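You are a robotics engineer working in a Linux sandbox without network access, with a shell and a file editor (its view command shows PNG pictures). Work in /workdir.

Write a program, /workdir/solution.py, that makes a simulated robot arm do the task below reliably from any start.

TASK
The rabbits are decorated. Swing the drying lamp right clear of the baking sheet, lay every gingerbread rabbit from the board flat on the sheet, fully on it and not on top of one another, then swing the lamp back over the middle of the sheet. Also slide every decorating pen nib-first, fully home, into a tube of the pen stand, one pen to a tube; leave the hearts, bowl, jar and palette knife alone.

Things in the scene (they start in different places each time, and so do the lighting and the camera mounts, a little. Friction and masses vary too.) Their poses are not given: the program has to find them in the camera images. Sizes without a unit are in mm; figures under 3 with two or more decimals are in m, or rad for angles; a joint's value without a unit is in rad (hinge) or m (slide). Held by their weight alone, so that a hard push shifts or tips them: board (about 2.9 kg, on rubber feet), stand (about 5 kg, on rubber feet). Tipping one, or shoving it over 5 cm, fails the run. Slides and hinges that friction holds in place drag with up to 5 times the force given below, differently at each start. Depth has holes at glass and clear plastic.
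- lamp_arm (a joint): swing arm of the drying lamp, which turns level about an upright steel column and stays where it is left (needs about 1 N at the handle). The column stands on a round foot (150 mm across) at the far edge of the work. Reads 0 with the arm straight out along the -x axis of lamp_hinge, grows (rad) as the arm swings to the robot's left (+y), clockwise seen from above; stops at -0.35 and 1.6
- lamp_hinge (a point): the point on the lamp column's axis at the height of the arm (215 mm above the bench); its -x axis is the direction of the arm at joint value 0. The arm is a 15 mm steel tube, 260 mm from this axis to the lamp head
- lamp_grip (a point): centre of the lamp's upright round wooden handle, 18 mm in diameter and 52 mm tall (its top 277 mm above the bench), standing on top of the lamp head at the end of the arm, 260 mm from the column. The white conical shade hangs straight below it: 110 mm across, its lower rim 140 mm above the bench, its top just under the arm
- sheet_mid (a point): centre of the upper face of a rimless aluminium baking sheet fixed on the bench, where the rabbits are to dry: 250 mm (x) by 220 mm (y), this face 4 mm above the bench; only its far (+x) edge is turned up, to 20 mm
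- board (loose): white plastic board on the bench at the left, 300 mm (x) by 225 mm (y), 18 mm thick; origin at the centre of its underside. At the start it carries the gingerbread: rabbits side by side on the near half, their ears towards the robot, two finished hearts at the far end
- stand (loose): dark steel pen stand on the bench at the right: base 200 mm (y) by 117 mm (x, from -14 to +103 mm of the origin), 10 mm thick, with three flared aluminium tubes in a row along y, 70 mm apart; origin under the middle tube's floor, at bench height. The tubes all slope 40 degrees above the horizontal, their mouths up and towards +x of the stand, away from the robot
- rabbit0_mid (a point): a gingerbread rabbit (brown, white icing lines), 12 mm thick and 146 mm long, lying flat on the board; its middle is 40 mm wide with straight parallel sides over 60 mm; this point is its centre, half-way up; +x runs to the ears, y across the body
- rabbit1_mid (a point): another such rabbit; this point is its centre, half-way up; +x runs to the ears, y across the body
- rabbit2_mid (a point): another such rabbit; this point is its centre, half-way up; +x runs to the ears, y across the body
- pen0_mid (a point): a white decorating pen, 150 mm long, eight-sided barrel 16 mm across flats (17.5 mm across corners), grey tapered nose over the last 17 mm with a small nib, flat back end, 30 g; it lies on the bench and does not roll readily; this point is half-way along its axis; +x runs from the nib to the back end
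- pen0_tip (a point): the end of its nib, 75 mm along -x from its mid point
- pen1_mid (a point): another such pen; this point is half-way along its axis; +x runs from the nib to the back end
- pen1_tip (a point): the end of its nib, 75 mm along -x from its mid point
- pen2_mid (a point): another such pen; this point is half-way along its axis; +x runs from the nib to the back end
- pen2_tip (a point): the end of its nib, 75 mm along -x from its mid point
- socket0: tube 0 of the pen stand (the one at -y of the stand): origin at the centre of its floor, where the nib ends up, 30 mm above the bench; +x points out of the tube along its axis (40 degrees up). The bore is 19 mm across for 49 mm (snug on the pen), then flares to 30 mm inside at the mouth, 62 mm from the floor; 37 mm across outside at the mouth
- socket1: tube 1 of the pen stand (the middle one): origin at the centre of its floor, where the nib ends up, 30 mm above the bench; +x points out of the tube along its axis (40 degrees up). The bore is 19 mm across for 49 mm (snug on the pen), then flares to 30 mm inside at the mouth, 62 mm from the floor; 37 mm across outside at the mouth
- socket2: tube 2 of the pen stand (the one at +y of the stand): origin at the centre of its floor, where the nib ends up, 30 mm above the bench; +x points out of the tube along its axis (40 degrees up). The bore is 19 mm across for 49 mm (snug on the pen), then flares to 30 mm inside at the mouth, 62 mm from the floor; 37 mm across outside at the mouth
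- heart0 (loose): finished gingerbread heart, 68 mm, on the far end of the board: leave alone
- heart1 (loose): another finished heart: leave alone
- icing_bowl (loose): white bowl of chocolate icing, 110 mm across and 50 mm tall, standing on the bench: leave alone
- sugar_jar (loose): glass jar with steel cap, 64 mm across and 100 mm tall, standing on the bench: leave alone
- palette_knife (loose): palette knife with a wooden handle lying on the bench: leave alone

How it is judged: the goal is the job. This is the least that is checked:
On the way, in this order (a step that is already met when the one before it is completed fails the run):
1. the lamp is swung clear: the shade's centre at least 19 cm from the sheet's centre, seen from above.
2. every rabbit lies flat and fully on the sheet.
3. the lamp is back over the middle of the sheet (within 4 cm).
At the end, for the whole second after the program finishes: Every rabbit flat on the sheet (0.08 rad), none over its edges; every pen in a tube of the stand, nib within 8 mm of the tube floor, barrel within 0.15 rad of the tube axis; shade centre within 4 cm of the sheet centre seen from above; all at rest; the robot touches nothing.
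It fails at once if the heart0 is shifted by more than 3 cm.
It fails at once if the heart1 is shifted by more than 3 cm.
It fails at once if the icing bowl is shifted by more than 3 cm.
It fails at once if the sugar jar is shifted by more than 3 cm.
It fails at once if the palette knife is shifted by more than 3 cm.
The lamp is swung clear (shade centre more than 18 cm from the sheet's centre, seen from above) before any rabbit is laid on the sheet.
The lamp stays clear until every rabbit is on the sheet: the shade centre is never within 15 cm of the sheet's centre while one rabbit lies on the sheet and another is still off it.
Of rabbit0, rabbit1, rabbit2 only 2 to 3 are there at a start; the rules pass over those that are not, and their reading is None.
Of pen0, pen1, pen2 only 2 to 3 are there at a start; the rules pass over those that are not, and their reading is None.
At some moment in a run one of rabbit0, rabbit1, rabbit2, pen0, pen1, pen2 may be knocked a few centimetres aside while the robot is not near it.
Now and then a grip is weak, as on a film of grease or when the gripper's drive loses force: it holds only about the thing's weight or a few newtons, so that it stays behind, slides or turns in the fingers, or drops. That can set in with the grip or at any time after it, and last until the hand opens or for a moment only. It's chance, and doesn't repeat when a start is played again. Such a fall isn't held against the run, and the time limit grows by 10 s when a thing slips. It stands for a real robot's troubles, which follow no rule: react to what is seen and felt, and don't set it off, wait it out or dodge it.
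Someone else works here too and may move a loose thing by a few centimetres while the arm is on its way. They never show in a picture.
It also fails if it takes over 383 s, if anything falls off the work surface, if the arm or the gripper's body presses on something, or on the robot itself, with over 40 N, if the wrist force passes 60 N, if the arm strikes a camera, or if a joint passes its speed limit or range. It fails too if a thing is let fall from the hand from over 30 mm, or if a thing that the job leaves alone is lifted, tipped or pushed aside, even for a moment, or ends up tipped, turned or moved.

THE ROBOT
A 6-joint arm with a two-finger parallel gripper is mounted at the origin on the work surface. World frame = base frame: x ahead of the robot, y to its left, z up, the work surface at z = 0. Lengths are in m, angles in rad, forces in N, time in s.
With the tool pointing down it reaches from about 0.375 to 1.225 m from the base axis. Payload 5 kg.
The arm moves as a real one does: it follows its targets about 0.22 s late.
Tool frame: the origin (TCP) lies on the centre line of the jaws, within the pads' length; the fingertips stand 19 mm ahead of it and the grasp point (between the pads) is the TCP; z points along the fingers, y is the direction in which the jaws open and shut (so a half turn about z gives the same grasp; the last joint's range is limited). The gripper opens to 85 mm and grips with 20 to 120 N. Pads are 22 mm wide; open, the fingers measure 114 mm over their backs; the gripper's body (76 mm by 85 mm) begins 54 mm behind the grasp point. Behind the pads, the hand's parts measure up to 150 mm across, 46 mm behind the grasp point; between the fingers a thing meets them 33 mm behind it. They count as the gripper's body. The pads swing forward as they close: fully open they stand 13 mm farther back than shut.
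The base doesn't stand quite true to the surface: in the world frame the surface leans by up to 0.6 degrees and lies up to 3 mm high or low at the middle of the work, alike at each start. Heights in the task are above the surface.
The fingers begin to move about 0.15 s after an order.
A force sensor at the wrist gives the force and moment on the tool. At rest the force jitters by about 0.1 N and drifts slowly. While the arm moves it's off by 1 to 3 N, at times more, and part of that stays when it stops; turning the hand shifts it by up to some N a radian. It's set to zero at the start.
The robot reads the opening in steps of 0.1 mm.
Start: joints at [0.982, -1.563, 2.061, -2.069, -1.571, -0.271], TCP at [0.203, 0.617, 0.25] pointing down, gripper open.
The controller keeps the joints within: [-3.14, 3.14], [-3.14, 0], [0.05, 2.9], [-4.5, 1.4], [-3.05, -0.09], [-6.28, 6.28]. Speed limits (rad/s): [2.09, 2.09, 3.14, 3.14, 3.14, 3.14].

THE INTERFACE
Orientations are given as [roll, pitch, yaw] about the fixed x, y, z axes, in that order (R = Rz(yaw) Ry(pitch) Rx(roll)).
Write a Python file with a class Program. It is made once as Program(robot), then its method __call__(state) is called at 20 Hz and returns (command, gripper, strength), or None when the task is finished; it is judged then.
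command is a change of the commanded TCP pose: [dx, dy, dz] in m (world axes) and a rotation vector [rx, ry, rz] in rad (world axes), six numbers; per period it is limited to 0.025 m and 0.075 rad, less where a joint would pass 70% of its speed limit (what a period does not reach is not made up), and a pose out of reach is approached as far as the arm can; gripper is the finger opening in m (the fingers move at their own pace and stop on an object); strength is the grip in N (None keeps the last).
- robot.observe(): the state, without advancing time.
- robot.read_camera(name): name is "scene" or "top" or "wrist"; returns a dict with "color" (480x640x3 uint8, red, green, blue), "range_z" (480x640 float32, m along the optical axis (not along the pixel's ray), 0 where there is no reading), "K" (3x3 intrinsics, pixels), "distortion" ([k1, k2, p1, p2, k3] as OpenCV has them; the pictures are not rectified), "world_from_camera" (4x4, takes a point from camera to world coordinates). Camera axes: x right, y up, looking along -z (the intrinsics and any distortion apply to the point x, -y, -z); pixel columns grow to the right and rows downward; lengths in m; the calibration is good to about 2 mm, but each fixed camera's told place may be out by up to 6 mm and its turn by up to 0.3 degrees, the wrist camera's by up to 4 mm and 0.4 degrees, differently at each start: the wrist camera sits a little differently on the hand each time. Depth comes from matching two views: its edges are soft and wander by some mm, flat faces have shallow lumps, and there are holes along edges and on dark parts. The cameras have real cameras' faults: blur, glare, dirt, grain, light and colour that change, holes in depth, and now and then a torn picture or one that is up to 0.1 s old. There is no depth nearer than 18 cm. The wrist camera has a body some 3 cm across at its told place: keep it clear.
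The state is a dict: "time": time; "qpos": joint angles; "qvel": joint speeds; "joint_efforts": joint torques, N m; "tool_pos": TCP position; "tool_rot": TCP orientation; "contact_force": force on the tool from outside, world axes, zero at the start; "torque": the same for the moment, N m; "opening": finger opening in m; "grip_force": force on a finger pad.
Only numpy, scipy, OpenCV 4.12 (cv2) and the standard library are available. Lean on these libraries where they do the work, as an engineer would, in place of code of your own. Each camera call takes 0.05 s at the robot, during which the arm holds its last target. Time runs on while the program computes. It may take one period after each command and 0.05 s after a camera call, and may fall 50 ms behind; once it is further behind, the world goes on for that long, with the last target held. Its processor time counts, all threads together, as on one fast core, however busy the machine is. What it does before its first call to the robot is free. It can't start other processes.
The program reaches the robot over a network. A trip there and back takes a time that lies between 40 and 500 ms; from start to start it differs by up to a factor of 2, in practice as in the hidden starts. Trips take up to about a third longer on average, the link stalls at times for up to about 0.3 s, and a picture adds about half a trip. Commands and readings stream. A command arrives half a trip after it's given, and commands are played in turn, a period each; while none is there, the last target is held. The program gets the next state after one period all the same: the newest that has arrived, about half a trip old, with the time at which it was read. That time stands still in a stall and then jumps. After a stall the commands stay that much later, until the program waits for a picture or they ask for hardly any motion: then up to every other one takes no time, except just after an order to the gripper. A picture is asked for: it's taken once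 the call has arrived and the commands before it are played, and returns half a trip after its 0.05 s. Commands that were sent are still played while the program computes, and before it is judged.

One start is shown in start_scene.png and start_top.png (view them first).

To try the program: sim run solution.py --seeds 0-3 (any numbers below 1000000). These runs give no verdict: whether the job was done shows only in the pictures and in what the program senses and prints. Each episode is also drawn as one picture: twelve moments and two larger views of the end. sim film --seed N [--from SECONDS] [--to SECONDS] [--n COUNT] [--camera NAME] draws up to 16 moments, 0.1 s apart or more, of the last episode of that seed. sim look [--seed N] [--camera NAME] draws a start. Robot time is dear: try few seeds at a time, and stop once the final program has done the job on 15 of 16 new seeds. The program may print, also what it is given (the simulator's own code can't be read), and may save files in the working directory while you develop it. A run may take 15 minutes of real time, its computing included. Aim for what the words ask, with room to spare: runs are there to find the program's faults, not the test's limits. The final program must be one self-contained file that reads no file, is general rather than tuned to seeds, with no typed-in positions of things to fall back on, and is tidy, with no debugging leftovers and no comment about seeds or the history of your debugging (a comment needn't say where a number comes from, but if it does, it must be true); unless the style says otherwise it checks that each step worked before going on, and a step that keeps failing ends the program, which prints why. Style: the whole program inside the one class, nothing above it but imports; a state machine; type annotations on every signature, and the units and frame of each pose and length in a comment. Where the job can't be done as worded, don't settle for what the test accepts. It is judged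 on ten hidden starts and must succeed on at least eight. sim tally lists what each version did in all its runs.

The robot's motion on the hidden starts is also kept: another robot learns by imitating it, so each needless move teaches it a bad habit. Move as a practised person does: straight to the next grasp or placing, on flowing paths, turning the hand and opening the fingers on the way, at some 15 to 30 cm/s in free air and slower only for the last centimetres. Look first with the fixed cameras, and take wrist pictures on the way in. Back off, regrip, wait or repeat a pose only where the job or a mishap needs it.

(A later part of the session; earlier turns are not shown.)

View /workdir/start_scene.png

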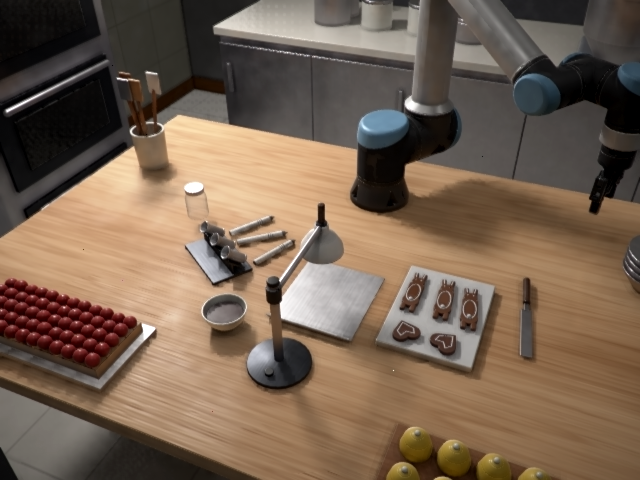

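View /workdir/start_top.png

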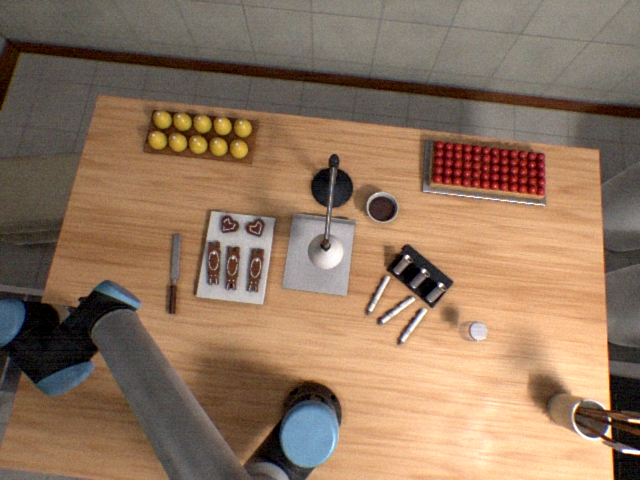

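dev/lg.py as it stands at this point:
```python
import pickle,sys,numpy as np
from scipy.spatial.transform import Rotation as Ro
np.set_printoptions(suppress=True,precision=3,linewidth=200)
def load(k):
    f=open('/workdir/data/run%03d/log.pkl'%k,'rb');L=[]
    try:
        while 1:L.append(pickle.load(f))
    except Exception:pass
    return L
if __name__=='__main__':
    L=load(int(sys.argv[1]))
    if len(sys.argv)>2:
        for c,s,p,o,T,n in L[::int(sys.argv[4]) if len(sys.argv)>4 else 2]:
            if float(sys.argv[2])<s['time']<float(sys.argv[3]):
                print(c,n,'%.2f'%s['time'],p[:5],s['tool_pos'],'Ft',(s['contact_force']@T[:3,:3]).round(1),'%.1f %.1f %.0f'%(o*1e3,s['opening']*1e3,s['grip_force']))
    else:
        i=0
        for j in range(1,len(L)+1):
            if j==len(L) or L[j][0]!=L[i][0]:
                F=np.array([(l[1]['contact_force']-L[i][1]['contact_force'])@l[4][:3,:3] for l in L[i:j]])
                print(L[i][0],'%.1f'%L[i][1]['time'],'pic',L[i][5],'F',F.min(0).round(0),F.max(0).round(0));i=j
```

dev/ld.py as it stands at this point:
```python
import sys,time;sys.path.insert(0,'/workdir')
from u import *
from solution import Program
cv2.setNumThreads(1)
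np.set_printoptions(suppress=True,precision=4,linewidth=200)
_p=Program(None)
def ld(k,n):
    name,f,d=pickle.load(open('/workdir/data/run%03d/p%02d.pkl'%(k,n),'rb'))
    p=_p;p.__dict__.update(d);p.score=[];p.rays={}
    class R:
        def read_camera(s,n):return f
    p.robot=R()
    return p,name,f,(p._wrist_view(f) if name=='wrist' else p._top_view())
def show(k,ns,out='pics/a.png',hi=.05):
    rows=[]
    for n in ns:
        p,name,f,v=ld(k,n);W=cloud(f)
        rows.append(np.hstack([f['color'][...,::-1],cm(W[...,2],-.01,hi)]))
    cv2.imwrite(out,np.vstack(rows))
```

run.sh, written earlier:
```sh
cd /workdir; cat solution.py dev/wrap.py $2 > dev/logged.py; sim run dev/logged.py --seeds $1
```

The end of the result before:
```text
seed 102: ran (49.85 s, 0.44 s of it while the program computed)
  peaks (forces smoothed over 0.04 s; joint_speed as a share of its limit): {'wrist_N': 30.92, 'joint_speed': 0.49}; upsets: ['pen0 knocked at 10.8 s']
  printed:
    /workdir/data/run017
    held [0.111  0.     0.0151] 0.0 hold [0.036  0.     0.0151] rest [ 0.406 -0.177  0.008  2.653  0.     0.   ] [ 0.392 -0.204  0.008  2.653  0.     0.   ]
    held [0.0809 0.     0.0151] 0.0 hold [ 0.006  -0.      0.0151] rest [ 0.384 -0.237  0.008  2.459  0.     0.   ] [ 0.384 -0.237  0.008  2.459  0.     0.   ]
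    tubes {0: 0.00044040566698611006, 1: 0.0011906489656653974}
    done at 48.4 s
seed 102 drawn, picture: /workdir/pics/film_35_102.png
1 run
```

```bash
cd /workdir && cat dev/held.py > dev/hem.py && cat >> dev/hem.py <<'E'
_ini=Program.__init__
def _i(s,robot):
    _ini(s,robot)
    def hem():
        order=s._pen_order(s.pens)
        mid=order[0].copy(); mid[:2]=(order[0][:2]+order[1][:2])/2
        yield from s._travel(s._at_height(mid,0.15),0.034)
        v=yield from s._look()
        s.pens,seen=s._see_pens(v,s.pose,0.24,s.pens)
        a,b=s._pen_order(s.pens)[:2]
        d=((b[:3]-a[:3])@s._rotation(a))[1]; g=np.sign(d)
        s.opening=0.0
        p0=s._shifted(a,[0,-g*0.032,0.004-s._reach(0.0)]); p1=s._shifted(p0,[0,g*(0.032-0.0225+abs(d)-0.016+0.008),0])
        yield from s._move([(s._at_height(p0,0.08),.2),(p0,.08)],blend=.01)
        yield from s._move([(p1,.04)])
        yield from s._wait(.3)
        yield from s._move([(s._shifted(p1,[0,-g*.004,-.06]),.1)])
        a[:2]=s._shifted(p1,[0,g*.0225,0])[:2]
        print('hemmed',s.now['time'])
        return 'pick pen'
    def end():
        yield from s._wait(.1); return 'done'
    s.states['swing clear']=hem; s.states['check sheet']=end
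Program.__init__=_i
E
bash dev/run.sh 14-15 dev/hem.py
```

```text
seed 14: stopped at 25.55 s: the force at the wrist passed 60 N (25.55 s, 0.42 s of it while the program computed)
  peaks (forces smoothed over 0.04 s; joint_speed as a share of its limit): {'wrist_N': 69.72, 'joint_speed': 0.36}
  printed:
    /workdir/data/run018
    hemmed 13.7917
    23.1 s: no room for the fingers beside a pen
seed 15: ran (40.66 s, 0.5 s of it while the program computed)
  peaks (forces smoothed over 0.04 s; joint_speed as a share of its limit): {'wrist_N': 18.01, 'joint_speed': 0.5}
  printed:
    /workdir/data/run019
    hemmed 11.775
    21.1 s: no room for the fingers beside a pen
    held [0.0915 0.     0.0151] 0.0 hold [ 0.016  -0.      0.0151] rest [ 0.377 -0.242  0.008  2.638  0.     0.   ] [ 0.363 -0.268  0.008  2.638  0.     0.   ]
    held [0.0809 0.     0.0151] 0.0 hold [0.006  0.     0.0151] rest [ 0.289 -0.247  0.008  2.62   0.     0.   ] [ 0.289 -0.247  0.008  2.62   0.     0.   ]
    tubes {0: 2.6916887849448567e-05, 1: 0.0005123552622036676}
    done at 39.2 s
seed 14 drawn, picture: /workdir/pics/film_37_14.png
seed 15 drawn, picture: /workdir/pics/film_37_15.png
2 run
```

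```bash
cd /workdir && python3 dev/lg.py 18 14 26 2 | cut -c1-220; sim film --seed 14 --from 14 --to 25.5 --n 16 --camera wrist
```

```bash
cd /workdir && python3 dev/lg.py 19 13 24 3 | cut -c1-220; sim film --seed 15 --from 12 --to 27 --n 16 --camera wrist
```

```text
pick pen 4 14.10 [ 0.345 -0.307  0.121  2.591  0.   ] [ 0.345 -0.308  0.077] Ft [-0.5  1.1  0.6] 0.0 0.0 0
pick pen 4 14.19 [ 0.344 -0.308  0.134  2.591  0.   ] [ 0.345 -0.307  0.081] Ft [-0.1 -0.1  1.1] 34.0 0.0 0
pick pen 4 14.28 [ 0.339 -0.317  0.133  2.591  0.   ] [ 0.345 -0.307  0.088] Ft [-0.8  1.5  1.4] 34.0 0.0 0
pick pen 4 14.39 [ 0.334 -0.325  0.125  2.591  0.   ] [ 0.345 -0.307  0.101] Ft [-0.6  1.   0.5] 34.0 0.0 0
pick pen 4 14.49 [ 0.331 -0.329  0.121  2.591  0.   ] [ 0.345 -0.308  0.115] Ft [ 0.4  0.6 -0.7] 34.0 0.0 0
pick pen 4 14.60 [ 0.331 -0.329  0.12   2.591  0.   ] [ 0.343 -0.312  0.125] Ft [-0.1  0.5 -0.7] 34.0 13.3 0
pick pen 5 14.69 [ 0.331 -0.33   0.12   2.594  0.   ] [ 0.34  -0.317  0.126] Ft [-0.2 -0.6 -0.7] 0.0 27.0 0
pick pen 5 15.13 [ 0.33  -0.331  0.117  2.617  0.   ] [ 0.332 -0.33   0.118] Ft [-0.6  0.5  0. ] 0.0 34.0 0
pick pen 5 15.23 [ 0.329 -0.335  0.112  2.663  0.   ] [ 0.332 -0.33   0.118] Ft [-0.2  0.4 -0.2] 0.0 34.0 0
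pick pen 5 15.34 [ 0.327 -0.34   0.102  2.727  0.   ] [ 0.332 -0.33   0.118] Ft [-0.2  0.4 -0. ] 0.0 33.5 0
pick pen 5 15.44 [ 0.325 -0.343  0.087  2.769  0.   ] [ 0.331 -0.331  0.117] Ft [-0.5  0.9 -0.3] 0.0 19.4 0
pick pen 5 15.54 [ 0.325 -0.344  0.073  2.778  0.   ] [ 0.331 -0.332  0.114] Ft [-1.6 -0.2 -0.3] 0.0 4.5 0
pick pen 5 15.63 [ 0.325 -0.344  0.062  2.778  0.   ] [ 0.329 -0.336  0.109] Ft [-1.1  1.7 -0. ] 0.0 0.0 0
pick pen 5 15.73 [ 0.325 -0.344  0.05   2.778  0.   ] [ 0.328 -0.339  0.1  ] Ft [ 1.   0.6 -0.1] 0.0 0.0 0
pick pen 5 15.83 [ 0.325 -0.344  0.044  2.778  0.   ] [ 0.327 -0.342  0.087] Ft [ 0.1  1.  -0. ] 0.0 0.0 0
pick pen 5 15.93 [ 0.325 -0.344  0.041  2.778  0.   ] [ 0.326 -0.343  0.074] Ft [-0.2 -0.5 -0.1] 0.0 0.0 0
pick pen 5 16.03 [ 0.325 -0.344  0.039  2.778  0.   ] [ 0.326 -0.344  0.062] Ft [ 0.5 -0.1  0.1] 0.0 0.0 0
pick pen 5 16.14 [ 0.325 -0.344  0.038  2.778  0.   ] [ 0.326 -0.344  0.051] Ft [ 0.1 -0.3  0.4] 0.0 0.0 0
pick pen 5 16.23 [ 0.325 -0.344  0.038  2.778  0.   ] [ 0.325 -0.344  0.045] Ft [-0.6  0.1  0.1] 0.0 0.0 0
pick pen 5 16.32 [ 0.325 -0.344  0.038  2.778  0.   ] [ 0.325 -0.344  0.041] Ft [-0.3  0.8  0.6] 0.0 0.0 0
pick pen 5 16.43 [ 0.325 -0.344  0.038  2.778  0.   ] [ 0.325 -0.344  0.038] Ft [-1.   0.1 -0.2] 0.0 0.0 0
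pick pen 5 16.53 [ 0.325 -0.344  0.038  2.778  0.   ] [ 0.325 -0.344  0.037] Ft [-0.2  0.5  0.1] 0.0 0.0 0
pick pen 5 16.63 [ 0.325 -0.344  0.038  2.778  0.   ] [ 0.325 -0.344  0.036] Ft [-0.6  0.8  0.1] 0.0 0.0 0
pick pen 5 16.74 [ 0.325 -0.344  0.038  2.778  0.   ] [ 0.325 -0.344  0.036] Ft [-0.7  0.4 -0.2] 0.0 0.0 0
pick pen 5 16.84 [ 0.325 -0.344  0.038  2.778  0.   ] [ 0.325 -0.344  0.036] Ft [-0.5  0.5 -0.1] 0.0 0.0 0
pick pen 5 16.94 [ 0.325 -0.344  0.038  2.778  0.   ] [ 0.325 -0.344  0.036] Ft [-0.6  0.6 -0.1] 0.0 0.0 0
pick pen 5 17.04 [ 0.325 -0.344  0.038  2.778  0.   ] [ 0.325 -0.344  0.036] Ft [-0.4  0.5 -0. ] 0.0 0.0 0
pick pen 5 17.14 [ 0.325 -0.344  0.038  2.778  0.   ] [ 0.325 -0.344  0.036] Ft [-0.6  0.5 -0.2] 0.0 0.0 0
pick pen 5 17.24 [ 0.325 -0.344  0.038  2.778  0.   ] [ 0.325 -0.344  0.036] Ft [-0.7  0.5 -0. ] 0.0 0.0 0
pick pen 5 17.33 [ 0.325 -0.344  0.038  2.778  0.   ] [ 0.325 -0.344  0.036] Ft [-0.6  0.7  0. ] 0.0 0.0 0
pick pen 5 17.43 [ 0.325 -0.344  0.037  2.778  0.   ] [ 0.325 -0.344  0.036] Ft [-0.5  0.5 -0.1] 0.0 0.0 0
pick pen 5 17.53 [ 0.325 -0.344  0.037  2.778  0.   ] [ 0.325 -0.344  0.035] Ft [-0.6  0.3  0. ] 0.0 0.0 0
pick pen 5 17.63 [ 0.325 -0.344  0.037  2.778  0.   ] [ 0.325 -0.344  0.035] Ft [-0.5  0.4 -0. ] 0.0 0.0 0
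pick pen 5 17.73 [ 0.325 -0.344  0.037  2.778  0.   ] [ 0.325 -0.344  0.035] Ft [-0.6  0.7  0.1] 0.0 0.0 0
pick pen 5 17.83 [ 0.325 -0.344  0.037  2.778  0.   ] [ 0.325 -0.344  0.035] Ft [-0.4  0.5 -0.3] 0.0 0.0 0
pick pen 5 17.93 [ 0.325 -0.344  0.037  2.778  0.   ] [ 0.325 -0.344  0.035] Ft [-0.4  0.4 -0.1] 0.0 0.0 0
pick pen 5 18.02 [ 0.325 -0.344  0.037  2.778  0.   ] [ 0.325 -0.344  0.035] Ft [-0.5  0.5 -0. ] 0.0 0.0 0
pick pen 5 18.14 [ 0.325 -0.344  0.037  2.778  0.   ] [ 0.325 -0.344  0.035] Ft [-0.7  0.3 -0.2] 0.0 0.0 0
pick pen 5 18.23 [ 0.325 -0.344  0.037  2.778  0.   ] [ 0.325 -0.344  0.035] Ft [-0.8  0.5 -0. ] 0.0 0.0 0
pick pen 5 18.33 [ 0.325 -0.344  0.037  2.778  0.   ] [ 0.325 -0.344  0.035] Ft [-0.4  0.3  0. ] 0.0 0.0 0
pick pen 5 18.44 [ 0.325 -0.344  0.036  2.778  0.   ] [ 0.325 -0.344  0.035] Ft [-0.4  0.1 -0. ] 0.0 0.0 0
pick pen 5 18.54 [ 0.325 -0.344  0.036  2.778  0.   ] [ 0.325 -0.344  0.035] Ft [-0.4  0.5 -0. ] 0.0 0.0 0
pick pen 5 18.63 [ 0.325 -0.344  0.036  2.778  0.   ] [ 0.325 -0.344  0.034] Ft [-0.7  0.6 -0.1] 0.0 0.0 0
pick pen 5 18.74 [ 0.325 -0.344  0.036  2.778  0.   ] [ 0.325 -0.344  0.034] Ft [-0.5  0.3 -0.2] 0.0 0.0 0
pick pen 5 18.83 [ 0.325 -0.344  0.036  2.778  0.   ] [ 0.325 -0.344  0.034] Ft [-0.4  0.3  0.2] 0.0 0.0 0
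pick pen 5 18.94 [ 0.325 -0.344  0.036  2.778  0.   ] [ 0.325 -0.344  0.034] Ft [-0.8  0.4  0.1] 0.0 0.0 0
pick pen 5 19.03 [ 0.325 -0.344  0.036  2.778  0.   ] [ 0.325 -0.344  0.034] Ft [-0.7  0.4  0.1] 0.0 0.0 0
pick pen 5 19.14 [ 0.325 -0.344  0.036  2.778  0.   ] [ 0.325 -0.344  0.034] Ft [-0.5  0.2 -0. ] 0.0 0.0 0
pick pen 5 19.24 [ 0.325 -0.344  0.036  2.778  0.   ] [ 0.325 -0.344  0.034] Ft [-0.7  0.5 -0. ] 0.0 0.0 0
pick pen 5 19.33 [ 0.325 -0.344  0.036  2.778  0.   ] [ 0.325 -0.344  0.034] Ft [-0.6  0.3  0.1] 0.0 0.0 0
pick pen 5 19.43 [ 0.325 -0.344  0.035  2.778  0.   ] [ 0.325 -0.344  0.034] Ft [-0.5  0.3 -0.1] 0.0 0.0 0
pick pen 5 19.53 [ 0.325 -0.344  0.035  2.778  0.   ] [ 0.325 -0.344  0.033] Ft [-0.5  0.4 -0.1] 0.0 0.0 0
pick pen 5 19.64 [ 0.325 -0.344  0.035  2.778  0.   ] [ 0.325 -0.344  0.033] Ft [-0.4  0.3 -0.1] 0.0 0.0 0
pick pen 5 19.73 [ 0.325 -0.344  0.035  2.778  0.   ] [ 0.325 -0.344  0.033] Ft [-0.6  0.5 -0.1] 0.0 0.0 0
pick pen 5 19.83 [ 0.325 -0.344  0.035  2.778  0.   ] [ 0.325 -0.344  0.033] Ft [-0.6  0.5 -0.1] 0.0 0.0 0
pick pen 5 19.94 [ 0.325 -0.344  0.035  2.778  0.   ] [ 0.325 -0.344  0.033] Ft [-0.4  0.5 -0.1] 0.0 0.0 0
pick pen 5 20.03 [ 0.325 -0.344  0.035  2.778  0.   ] [ 0.325 -0.344  0.033] Ft [-0.6  0.6 -0.2] 0.0 0.0 0
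pick pen 5 20.14 [ 0.325 -0.344  0.035  2.778  0.   ] [ 0.325 -0.344  0.033] Ft [-0.2  0.8 -1.2] 0.0 0.0 0
pick pen 5 20.23 [ 0.324 -0.343  0.035  2.778  0.   ] [ 0.325 -0.344  0.033] Ft [ 0.3  0.6 -3.9] 0.0 0.0 2
pick pen 5 20.32 [ 0.322 -0.342  0.035  2.778  0.   ] [ 0.325 -0.344  0.033] Ft [ 1.1  1.2 -5.9] 0.0 0.0 3
pick pen 5 20.43 [ 0.32  -0.342  0.035  2.778  0.   ] [ 0.325 -0.344  0.033] Ft [ 1.7  1.4 -8.2] 0.0 0.0 4
pick pen 5 20.53 [ 0.317 -0.341  0.035  2.778  0.   ] [ 0.325 -0.344  0.033] Ft [-1.6  0.1 -1.7] 0.0 0.0 1
pick pen 5 20.63 [ 0.315 -0.34   0.035  2.778  0.   ] [ 0.324 -0.344  0.033] Ft [-1.5 -0.1 -1.5] 0.0 0.0 1
pick pen 5 20.73 [ 0.313 -0.339  0.035  2.778  0.   ] [ 0.322 -0.343  0.033] Ft [-1.2  0.8 -0.8] 0.0 0.0 0
pick pen 5 20.83 [ 0.311 -0.338  0.035  2.778  0.   ] [ 0.32  -0.342  0.033] Ft [-0.8  0.5 -0.8] 0.0 0.0 0
pick pen 5 20.94 [ 0.308 -0.337  0.035  2.778  0.   ] [ 0.318 -0.341  0.033] Ft [-1.3  0.1 -0.6] 0.0 0.0 0
pick pen 5 21.03 [ 0.306 -0.336  0.035  2.778  0.   ] [ 0.316 -0.34   0.033] Ft [-1.2  0.6 -0.6] 0.0 0.0 0
pick pen 5 21.13 [ 0.304 -0.336  0.035  2.778  0.   ] [ 0.314 -0.339  0.033] Ft [-1.   0.9 -0.8] 0.0 0.0 1
pick pen 5 21.23 [ 0.302 -0.335  0.035  2.778  0.   ] [ 0.311 -0.339  0.033] Ft [-0.4  0.6 -1.4] 0.0 0.0 1
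pick pen 5 21.33 [ 0.299 -0.334  0.035  2.778  0.   ] [ 0.309 -0.338  0.033] Ft [-1.4  0.1 -1.8] 0.0 0.0 1
pick pen 5 21.43 [ 0.297 -0.333  0.035  2.778  0.   ] [ 0.307 -0.337  0.033] Ft [-1.4  0.8 -1.8] 0.0 0.0 1
pick pen 5 21.54 [ 0.295 -0.332  0.035  2.778  0.   ] [ 0.304 -0.336  0.033] Ft [-1.3  0.2 -1.5] 0.0 0.0 1
pick pen 5 21.63 [ 0.293 -0.331  0.035  2.778  0.   ] [ 0.302 -0.335  0.033] Ft [-1.2  0.8 -2.2] 0.0 0.0 1
pick pen 5 21.73 [ 0.29  -0.33   0.035  2.778  0.   ] [ 0.3   -0.334  0.033] Ft [-1.6  1.4 -2.3] 0.0 0.0 1
pick pen 5 21.84 [ 0.288 -0.33   0.035  2.778  0.   ] [ 0.298 -0.334  0.033] Ft [-1.8  0.8 -2.3] 0.0 0.0 1
pick pen 5 21.94 [ 0.286 -0.329  0.035  2.778  0.   ] [ 0.295 -0.333  0.033] Ft [-1.8  0.5 -2.4] 0.0 0.0 1
pick pen 5 22.03 [ 0.284 -0.328  0.035  2.778  0.   ] [ 0.293 -0.332  0.033] Ft [-1.4  0.3 -3.2] 0.0 0.0 1
pick pen 5 22.14 [ 0.281 -0.327  0.035  2.778  0.   ] [ 0.291 -0.331  0.033] Ft [-1.7  0.4 -2.7] 0.0 0.0 2
pick pen 5 22.23 [ 0.279 -0.326  0.035  2.778  0.   ] [ 0.289 -0.33   0.033] Ft [-1.3  0.5 -3.2] 0.0 0.0 2
pick pen 5 22.34 [ 0.277 -0.325  0.035  2.778  0.   ] [ 0.286 -0.329  0.033] Ft [-1.9 -0.  -4.2] 0.0 0.0 2
pick pen 5 22.43 [ 0.275 -0.324  0.035  2.778  0.   ] [ 0.284 -0.329  0.033] Ft [-1.2  0.7 -3.4] 0.0 0.0 2
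pick pen 5 22.54 [ 0.272 -0.324  0.035  2.778  0.   ] [ 0.282 -0.328  0.033] Ft [-2.5  1.  -3.4] 0.0 0.0 2
pick pen 5 22.64 [ 0.27  -0.323  0.035  2.778  0.   ] [ 0.28  -0.327  0.033] Ft [-2.2  0.4 -3.3] 0.0 0.0 2
pick pen 5 22.73 [ 0.268 -0.322  0.035  2.778  0.   ] [ 0.278 -0.326  0.033] Ft [-2.3  0.4 -3.4] 0.0 0.0 2
pick pen 5 22.83 [ 0.266 -0.321  0.035  2.778  0.   ] [ 0.275 -0.325  0.033] Ft [-2.2  0.1 -4. ] 0.0 0.0 2
pick pen 5 22.93 [ 0.264 -0.321  0.035  2.778  0.   ] [ 0.273 -0.324  0.033] Ft [-2.1  0.5 -3.7] 0.0 0.0 2
pick pen 5 23.03 [ 0.264 -0.321  0.035  2.778  0.   ] [ 0.271 -0.324  0.033] Ft [-2.1  0.4 -4.1] 0.0 0.0 2
pick pen 5 23.13 [ 0.264 -0.321  0.036  2.778  0.   ] [ 0.269 -0.323  0.033] Ft [-1.1  1.  -4.1] 0.0 0.0 2
pick pen 5 23.23 [ 0.264 -0.321  0.043  2.778  0.   ] [ 0.267 -0.322  0.033] Ft [-1.5  0.2 -4.1] 0.0 0.0 2
pick pen 5 23.34 [ 0.264 -0.321  0.057  2.778  0.   ] [ 0.265 -0.321  0.033] Ft [-2.   0.1 -4.5] 0.0 0.0 2
pick pen 5 23.43 [ 0.264 -0.321  0.077  2.778  0.   ] [ 0.265 -0.321  0.033] Ft [ 0.1 -0.   0.5] 0.0 0.0 0
pick pen 5 23.53 [ 0.264 -0.321  0.098  2.778  0.   ] [ 0.265 -0.321  0.035] Ft [-1.2  0.6  0.4] 34.0 0.0 0
pick pen 5 23.64 [ 0.264 -0.321  0.112  2.778  0.   ] [ 0.265 -0.321  0.043] Ft [-1.  1.  2.] 34.0 0.0 0
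pick pen 5 23.73 [ 0.264 -0.321  0.119  2.778  0.   ] [ 0.265 -0.321  0.055] Ft [-1.5 -0.7  1.5] 34.0 0.0 0
pick pen 5 23.83 [ 0.264 -0.321  0.12   2.778  0.   ] [ 0.265 -0.321  0.073] Ft [-0.1  0.6  0.5] 34.0 0.0 0
pick pen 6 23.94 [ 0.265 -0.321  0.12   2.778  0.   ] [ 0.265 -0.322  0.092] Ft [-0.7  0.1 -1. ] 34.0 13.3 0
pick pen 6 24.31 [ 0.272 -0.323  0.12   2.779  0.   ] [ 0.265 -0.321  0.117] Ft [-0.5  0.4  0. ] 34.0 34.0 0
pick pen 6 24.41 [ 0.284 -0.328  0.12   2.781  0.   ] [ 0.265 -0.321  0.118] Ft [-0.4  0.3 -0.1] 34.0 34.0 0
pick pen 6 24.51 [ 0.299 -0.333  0.117  2.784  0.   ] [ 0.265 -0.321  0.118] Ft [-0.   0.5  0.2] 34.0 34.0 0
pick pen 6 24.61 [ 0.307 -0.336  0.103  2.785  0.   ] [ 0.268 -0.322  0.118] Ft [-0.2  0.3 -0.3] 34.0 34.0 0
pick pen 6 24.72 [ 0.307 -0.336  0.087  2.785  0.   ] [ 0.275 -0.325  0.118] Ft [0.4 0.1 0.4] 34.0 34.0 0
pick pen 6 24.82 [ 0.307 -0.336  0.071  2.785  0.   ] [ 0.285 -0.329  0.117] Ft [-0.6 -1.  -1. ] 34.0 34.0 0
pick pen 6 24.91 [ 0.307 -0.336  0.055  2.785  0.   ] [ 0.296 -0.333  0.112] Ft [-1.   0.1 -1.9] 34.0 34.0 0
pick pen 6 25.01 [ 0.307 -0.336  0.04   2.785  0.   ] [ 0.303 -0.336  0.102] Ft [-2.2  2.5 -1.5] 34.0 34.0 0
pick pen 6 25.12 [ 0.307 -0.336  0.03   2.785  0.   ] [ 0.306 -0.337  0.086] Ft [-1.2  1.3 -0. ] 34.0 34.0 0
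pick pen 6 25.21 [ 0.307 -0.336  0.026  2.785  0.   ] [ 0.307 -0.337  0.072] Ft [-0.2  0.3  0.5] 34.0 34.0 0
pick pen 6 25.31 [ 0.307 -0.336  0.023  2.785  0.   ] [ 0.308 -0.337  0.057] Ft [-2.4  1.7  0.3] 34.0 34.0 0
pick pen 6 25.42 [ 0.307 -0.336  0.023  2.785  0.   ] [ 0.308 -0.337  0.042] Ft [-1.   0.1  1.9] 0.0 34.0 0
picture: /workdir/pics/part_1_14.png
```

```text
pick pen 5 13.17 [ 0.353 -0.273  0.11   2.625  0.   ] [ 0.362 -0.27   0.118] Ft [ 1.6 -1.7 -0.6] 0.0 34.0 0
pick pen 5 13.32 [ 0.345 -0.277  0.088  2.641  0.   ] [ 0.362 -0.27   0.117] Ft [ 1.5 -1.8 -0.6] 0.0 32.6 0
pick pen 5 13.47 [ 0.345 -0.277  0.07   2.641  0.   ] [ 0.358 -0.272  0.113] Ft [ 1.7 -1.9 -0.2] 0.0 10.7 0
pick pen 5 13.62 [ 0.345 -0.277  0.052  2.641  0.   ] [ 0.351 -0.275  0.099] Ft [ 2.2 -2.5  0.1] 0.0 0.0 0
pick pen 5 13.76 [ 0.345 -0.277  0.043  2.641  0.   ] [ 0.347 -0.277  0.081] Ft [ 2.7 -2.2  0.8] 0.0 0.0 0
pick pen 5 13.92 [ 0.345 -0.277  0.04   2.641  0.   ] [ 0.346 -0.277  0.062] Ft [ 3.4 -1.3 -0.5] 0.0 0.0 0
pick pen 5 14.07 [ 0.345 -0.277  0.038  2.641  0.   ] [ 0.346 -0.277  0.048] Ft [ 1.8 -1.4  0. ] 0.0 0.0 0
pick pen 5 14.22 [ 0.345 -0.277  0.038  2.641  0.   ] [ 0.346 -0.277  0.041] Ft [ 1.4 -2.1 -0.4] 0.0 0.0 0
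pick pen 5 14.37 [ 0.345 -0.277  0.038  2.641  0.   ] [ 0.345 -0.277  0.037] Ft [ 1.6 -1.6 -0.3] 0.0 0.0 0
pick pen 5 14.51 [ 0.345 -0.277  0.038  2.641  0.   ] [ 0.345 -0.277  0.036] Ft [ 1.9 -1.8 -0.3] 0.0 0.0 0
pick pen 5 14.67 [ 0.345 -0.277  0.038  2.641  0.   ] [ 0.345 -0.277  0.036] Ft [ 2.  -1.7 -0.6] 0.0 0.0 0
pick pen 5 14.82 [ 0.345 -0.277  0.038  2.641  0.   ] [ 0.345 -0.277  0.036] Ft [ 1.8 -1.8 -0.3] 0.0 0.0 0
pick pen 5 14.96 [ 0.345 -0.277  0.038  2.641  0.   ] [ 0.345 -0.277  0.036] Ft [ 1.8 -1.6 -0.3] 0.0 0.0 0
pick pen 5 15.11 [ 0.345 -0.277  0.038  2.641  0.   ] [ 0.345 -0.277  0.036] Ft [ 1.8 -1.7 -0.3] 0.0 0.0 0
pick pen 5 15.27 [ 0.345 -0.277  0.038  2.641  0.   ] [ 0.345 -0.277  0.036] Ft [ 1.9 -1.9 -0.2] 0.0 0.0 0
pick pen 5 15.42 [ 0.345 -0.277  0.038  2.641  0.   ] [ 0.345 -0.277  0.036] Ft [ 1.8 -1.8 -0.4] 0.0 0.0 0
pick pen 5 15.57 [ 0.345 -0.277  0.037  2.641  0.   ] [ 0.345 -0.277  0.036] Ft [ 1.9 -1.9 -0.3] 0.0 0.0 0
pick pen 5 15.72 [ 0.345 -0.277  0.037  2.641  0.   ] [ 0.345 -0.277  0.035] Ft [ 1.9 -1.9 -0.4] 0.0 0.0 0
pick pen 5 15.87 [ 0.345 -0.277  0.037  2.641  0.   ] [ 0.345 -0.277  0.035] Ft [ 2.1 -1.8 -0.3] 0.0 0.0 0
pick pen 5 16.02 [ 0.345 -0.277  0.037  2.641  0.   ] [ 0.345 -0.277  0.035] Ft [ 1.8 -2.  -0.3] 0.0 0.0 0
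pick pen 5 16.17 [ 0.345 -0.277  0.037  2.641  0.   ] [ 0.345 -0.277  0.035] Ft [ 2.  -1.7 -0.3] 0.0 0.0 0
pick pen 5 16.32 [ 0.345 -0.277  0.037  2.641  0.   ] [ 0.345 -0.277  0.035] Ft [ 1.9 -1.7 -0.3] 0.0 0.0 0
pick pen 5 16.47 [ 0.345 -0.277  0.037  2.641  0.   ] [ 0.345 -0.277  0.035] Ft [ 1.6 -1.6 -0.3] 0.0 0.0 0
pick pen 5 16.61 [ 0.345 -0.277  0.036  2.641  0.   ] [ 0.345 -0.277  0.035] Ft [ 1.9 -1.9 -0.1] 0.0 0.0 0
pick pen 5 16.76 [ 0.345 -0.277  0.036  2.641  0.   ] [ 0.345 -0.277  0.034] Ft [ 2.  -2.1 -0.2] 0.0 0.0 0
pick pen 5 16.92 [ 0.345 -0.277  0.036  2.641  0.   ] [ 0.345 -0.277  0.034] Ft [ 2.1 -2.  -0.4] 0.0 0.0 0
pick pen 5 17.07 [ 0.345 -0.277  0.036  2.641  0.   ] [ 0.345 -0.277  0.034] Ft [ 1.8 -1.7 -0.3] 0.0 0.0 0
pick pen 5 17.22 [ 0.345 -0.277  0.036  2.641  0.   ] [ 0.345 -0.277  0.034] Ft [ 1.9 -2.  -0.2] 0.0 0.0 0
pick pen 5 17.37 [ 0.345 -0.277  0.036  2.641  0.   ] [ 0.345 -0.277  0.034] Ft [ 2.1 -1.9 -0.1] 0.0 0.0 0
pick pen 5 17.52 [ 0.345 -0.277  0.035  2.641  0.   ] [ 0.345 -0.277  0.034] Ft [ 1.7 -2.   0.1] 0.0 0.0 0
pick pen 5 17.67 [ 0.345 -0.277  0.035  2.641  0.   ] [ 0.345 -0.277  0.033] Ft [ 2.2 -1.8 -0.4] 0.0 0.0 0
pick pen 5 17.82 [ 0.345 -0.277  0.035  2.641  0.   ] [ 0.345 -0.277  0.033] Ft [ 1.9 -1.7 -0.2] 0.0 0.0 0
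pick pen 5 17.97 [ 0.345 -0.277  0.035  2.641  0.   ] [ 0.345 -0.277  0.033] Ft [ 2.  -1.8 -0.5] 0.0 0.0 0
pick pen 5 18.12 [ 0.345 -0.277  0.035  2.641  0.   ] [ 0.345 -0.277  0.033] Ft [ 2.2 -1.8 -1.2] 0.0 0.0 0
pick pen 5 18.26 [ 0.343 -0.276  0.035  2.641  0.   ] [ 0.346 -0.277  0.033] Ft [ 3.  -1.8 -4.6] 0.0 0.0 2
pick pen 5 18.42 [ 0.34  -0.274  0.035  2.641  0.   ] [ 0.346 -0.277  0.033] Ft [ 3.7 -1.7 -7.8] 0.0 0.0 4
pick pen 5 18.57 [ 0.337 -0.272  0.035  2.641  0.   ] [ 0.345 -0.277  0.033] Ft [ 1.6 -2.  -1.1] 0.0 0.0 1
pick pen 5 18.72 [ 0.334 -0.271  0.035  2.641  0.   ] [ 0.342 -0.276  0.033] Ft [ 1.5 -1.5 -0.5] 0.0 0.0 0
pick pen 5 18.86 [ 0.33  -0.269  0.035  2.641  0.   ] [ 0.34  -0.274  0.033] Ft [ 2.2 -2.  -0.6] 0.0 0.0 0
pick pen 5 19.02 [ 0.327 -0.267  0.035  2.641  0.   ] [ 0.336 -0.272  0.033] Ft [ 1.5 -2.3 -0.2] 0.0 0.0 0
pick pen 5 19.17 [ 0.324 -0.265  0.035  2.641  0.   ] [ 0.333 -0.27   0.033] Ft [ 1. -2. -1.] 0.0 0.0 0
pick pen 5 19.32 [ 0.321 -0.264  0.035  2.641  0.   ] [ 0.33  -0.269  0.033] Ft [ 1.9 -1.7 -1.4] 0.0 0.0 1
pick pen 5 19.47 [ 0.318 -0.262  0.035  2.641  0.   ] [ 0.327 -0.267  0.033] Ft [ 1.1 -1.8 -1.4] 0.0 0.0 1
pick pen 5 19.61 [ 0.315 -0.26   0.035  2.641  0.   ] [ 0.324 -0.265  0.033] Ft [ 1.4 -1.7 -1.6] 0.0 0.0 1
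pick pen 5 19.77 [ 0.311 -0.259  0.035  2.641  0.   ] [ 0.321 -0.264  0.033] Ft [ 1.7 -2.  -2.4] 0.0 0.0 1
pick pen 5 19.92 [ 0.308 -0.257  0.035  2.641  0.   ] [ 0.317 -0.262  0.033] Ft [ 1.6 -1.9 -2.5] 0.0 0.0 1
pick pen 5 20.07 [ 0.305 -0.255  0.035  2.641  0.   ] [ 0.314 -0.26   0.033] Ft [ 1.3 -1.8 -2.6] 0.0 0.0 1
pick pen 5 20.22 [ 0.302 -0.253  0.035  2.641  0.   ] [ 0.311 -0.259  0.033] Ft [ 1. -2. -3.] 0.0 0.0 1
pick pen 5 20.37 [ 0.299 -0.252  0.035  2.641  0.   ] [ 0.308 -0.257  0.033] Ft [ 1.5 -1.6 -3.2] 0.0 0.0 2
pick pen 5 20.52 [ 0.296 -0.25   0.035  2.641  0.   ] [ 0.305 -0.255  0.033] Ft [ 0.9 -1.5 -3.7] 0.0 0.0 2
pick pen 5 20.67 [ 0.292 -0.248  0.035  2.641  0.   ] [ 0.302 -0.253  0.033] Ft [ 1.2 -2.4 -4. ] 0.0 0.0 2
pick pen 5 20.82 [ 0.289 -0.246  0.035  2.641  0.   ] [ 0.298 -0.252  0.033] Ft [ 0.8 -1.6 -4.3] 0.0 0.0 2
pick pen 5 20.97 [ 0.288 -0.246  0.035  2.641  0.   ] [ 0.295 -0.25   0.033] Ft [ 0.9 -1.8 -3.5] 0.0 0.0 2
pick pen 5 21.12 [ 0.288 -0.246  0.036  2.641  0.   ] [ 0.292 -0.248  0.033] Ft [ 0.8 -2.2 -3.2] 0.0 0.0 2
pick pen 5 21.27 [ 0.288 -0.246  0.049  2.641  0.   ] [ 0.29  -0.247  0.033] Ft [ 1.  -1.8 -4.4] 0.0 0.0 2
pick pen 5 21.42 [ 0.289 -0.246  0.076  2.641  0.   ] [ 0.289 -0.246  0.034] Ft [ 1.7 -1.6  0.4] 0.0 0.0 0
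pick pen 5 21.56 [ 0.304 -0.251  0.102  2.634  0.   ] [ 0.288 -0.246  0.038] Ft [ 1.7 -0.9  0.6] 34.0 0.0 0
pick pen 5 21.72 [ 0.333 -0.26   0.112  2.622  0.   ] [ 0.289 -0.246  0.056] Ft [ 1.6 -3.6  1.2] 34.0 0.0 0
pick pen 5 21.87 [ 0.354 -0.267  0.118  2.613  0.   ] [ 0.295 -0.249  0.081] Ft [ 2.8 -2.4  0.3] 34.0 5.9 0
pick pen 5 22.01 [ 0.361 -0.269  0.12   2.61   0.   ] [ 0.313 -0.255  0.099] Ft [ 0.8 -1.8 -0.7] 34.0 27.0 0
pick pen 6 22.17 [ 0.361 -0.27   0.119  2.611  0.   ] [ 0.338 -0.263  0.11 ] Ft [ 1.2 -3.   0.6] 34.0 34.0 0
pick pen 6 22.59 [ 0.365 -0.271  0.108  2.618  0.   ] [ 0.361 -0.27   0.117] Ft [ 1.4 -2.  -0.2] 34.0 34.0 0
pick pen 6 22.74 [ 0.374 -0.274  0.082  2.633  0.   ] [ 0.362 -0.27   0.117] Ft [ 2.1 -1.9 -0. ] 34.0 34.0 0
pick pen 6 22.89 [ 0.377 -0.276  0.054  2.638  0.   ] [ 0.364 -0.271  0.112] Ft [ 2.1 -0.8 -0.9] 34.0 34.0 0
pick pen 6 23.04 [ 0.377 -0.276  0.034  2.638  0.   ] [ 0.37  -0.273  0.096] Ft [ 3.3 -0.4 -0.7] 34.0 34.0 0
pick pen 6 23.19 [ 0.377 -0.276  0.026  2.638  0.   ] [ 0.375 -0.275  0.07 ] Ft [ 1.1 -0.1  0.9] 34.0 34.0 0
pick pen 6 23.34 [ 0.377 -0.276  0.023  2.638  0.   ] [ 0.376 -0.276  0.047] Ft [ 2.9 -1.9  1.6] 34.0 34.0 0
pick pen 6 23.49 [ 0.377 -0.276  0.023  2.638  0.   ] [ 0.377 -0.276  0.031] Ft [ 1.5 -0.9  0.5] 0.0 34.0 0
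pick pen 6 23.64 [ 0.377 -0.276  0.023  2.638  0.   ] [ 0.377 -0.276  0.024] Ft [ 2.1 -1.8 -0.6] 0.0 34.0 0
pick pen 6 23.79 [ 0.377 -0.276  0.023  2.638  0.   ] [ 0.377 -0.276  0.021] Ft [ 2.2 -1.8 -0.2] 0.0 19.4 0
insert pen 6 23.94 [ 0.377 -0.276  0.024  2.638  0.   ] [ 0.377 -0.276  0.021] Ft [  5.5  -0.8 -14.5] 0.0 15.2 24
picture: /workdir/pics/part_2_15.png
```

View /workdir/pics/part_1_14.png

```bash
cd /workdir && cat > dev/t7.py <<'E'
import sys;sys.path.insert(0,'dev')
from ld import *
rows=[]
for k,n in [(18,4),(18,5),(19,4),(19,5)]:
    p,name,f,v=ld(k,n)
    allp,seen=p._see_pens(v,p.pose,0.24,p.pens)
    print(k,n,p.pose,[s.round(4) for s in seen])
    ch=p._chart(v.points,p.pose,0.12,0.001)
    im=cm(np.nan_to_num(ch.height,nan=-.01),-.01,.03)
    for s in seen:
        c=p._placed(np.array([[-.075,-.008],[.075,-.008],[.075,.008],[-.075,.008]]),s[[0,1,3]])
        cv2.polylines(im,[np.round((c-ch.origin)/ch.cell).astype(np.int32)[:,::-1].copy()],True,(255,255,255))
    rows.append(np.hstack([f['color'][...,::-1],cv2.resize(im,(480,480))]))
cv2.imwrite('pics/a.png',cv2.resize(np.vstack(rows),None,fx=.8,fy=.8))
E
python3 dev/t7.py
```

View /workdir/pics/a.png

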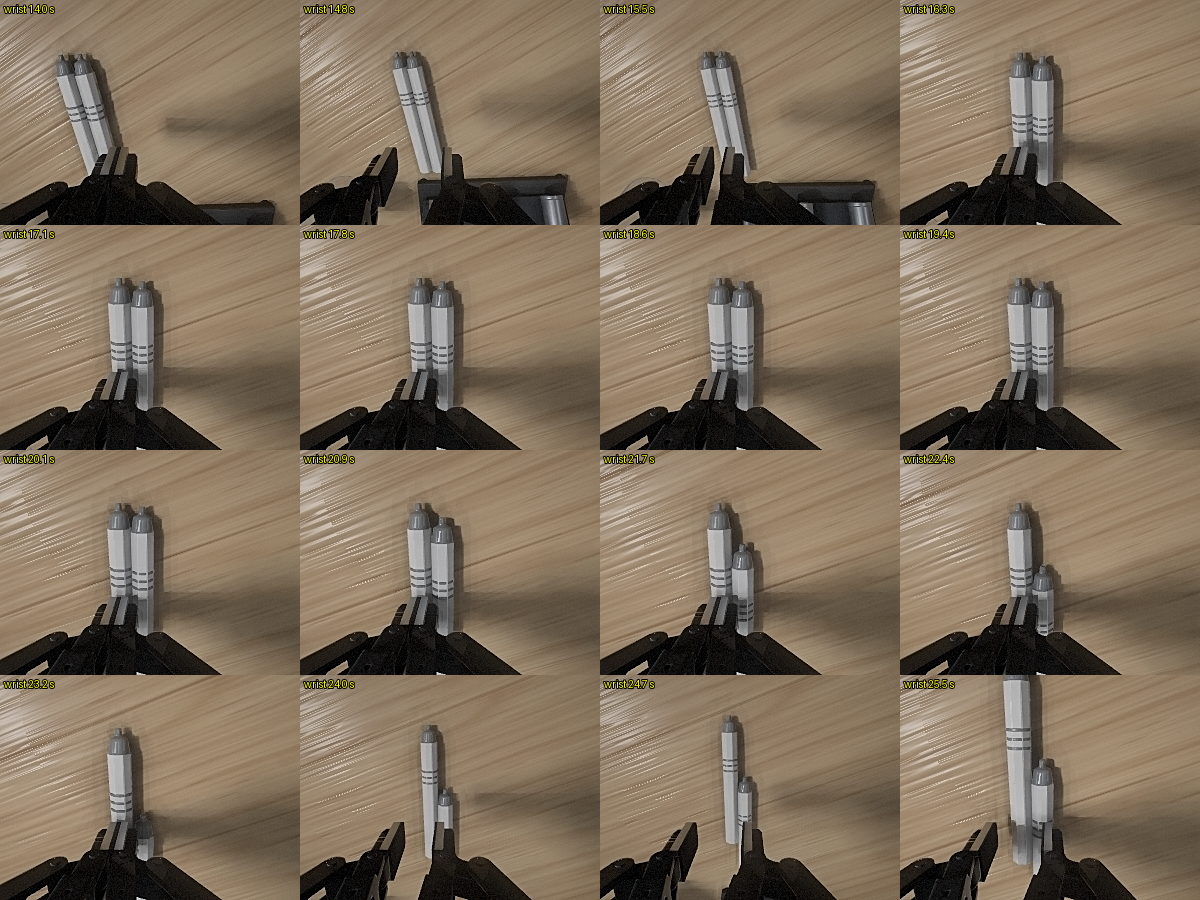

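```text
18 4 [ 0.3309 -0.3293  0.12    2.5911  0.      0.    ] [array([ 0.3251, -0.3437,  0.0078,  2.7779,  0.    ,  0.    ])]
18 5 [ 0.2644 -0.3206  0.12    2.7779  0.      0.    ] [array([ 0.2643, -0.3203,  0.0079,  2.7849,  0.    ,  0.    ])]
19 4 [ 0.361  -0.2695  0.12    2.6101  0.      0.    ] [array([ 0.3453, -0.277 ,  0.008 ,  2.6408,  0.    ,  0.    ])]
19 5 [ 0.361  -0.2695  0.12    2.6101  0.      0.    ] [array([ 0.2927, -0.2483,  0.008 ,  2.6346,  0.    ,  0.    ]), array([ 0.3626, -0.2679,  0.0079,  2.638 ,  0.    ,  0.    ])]
```

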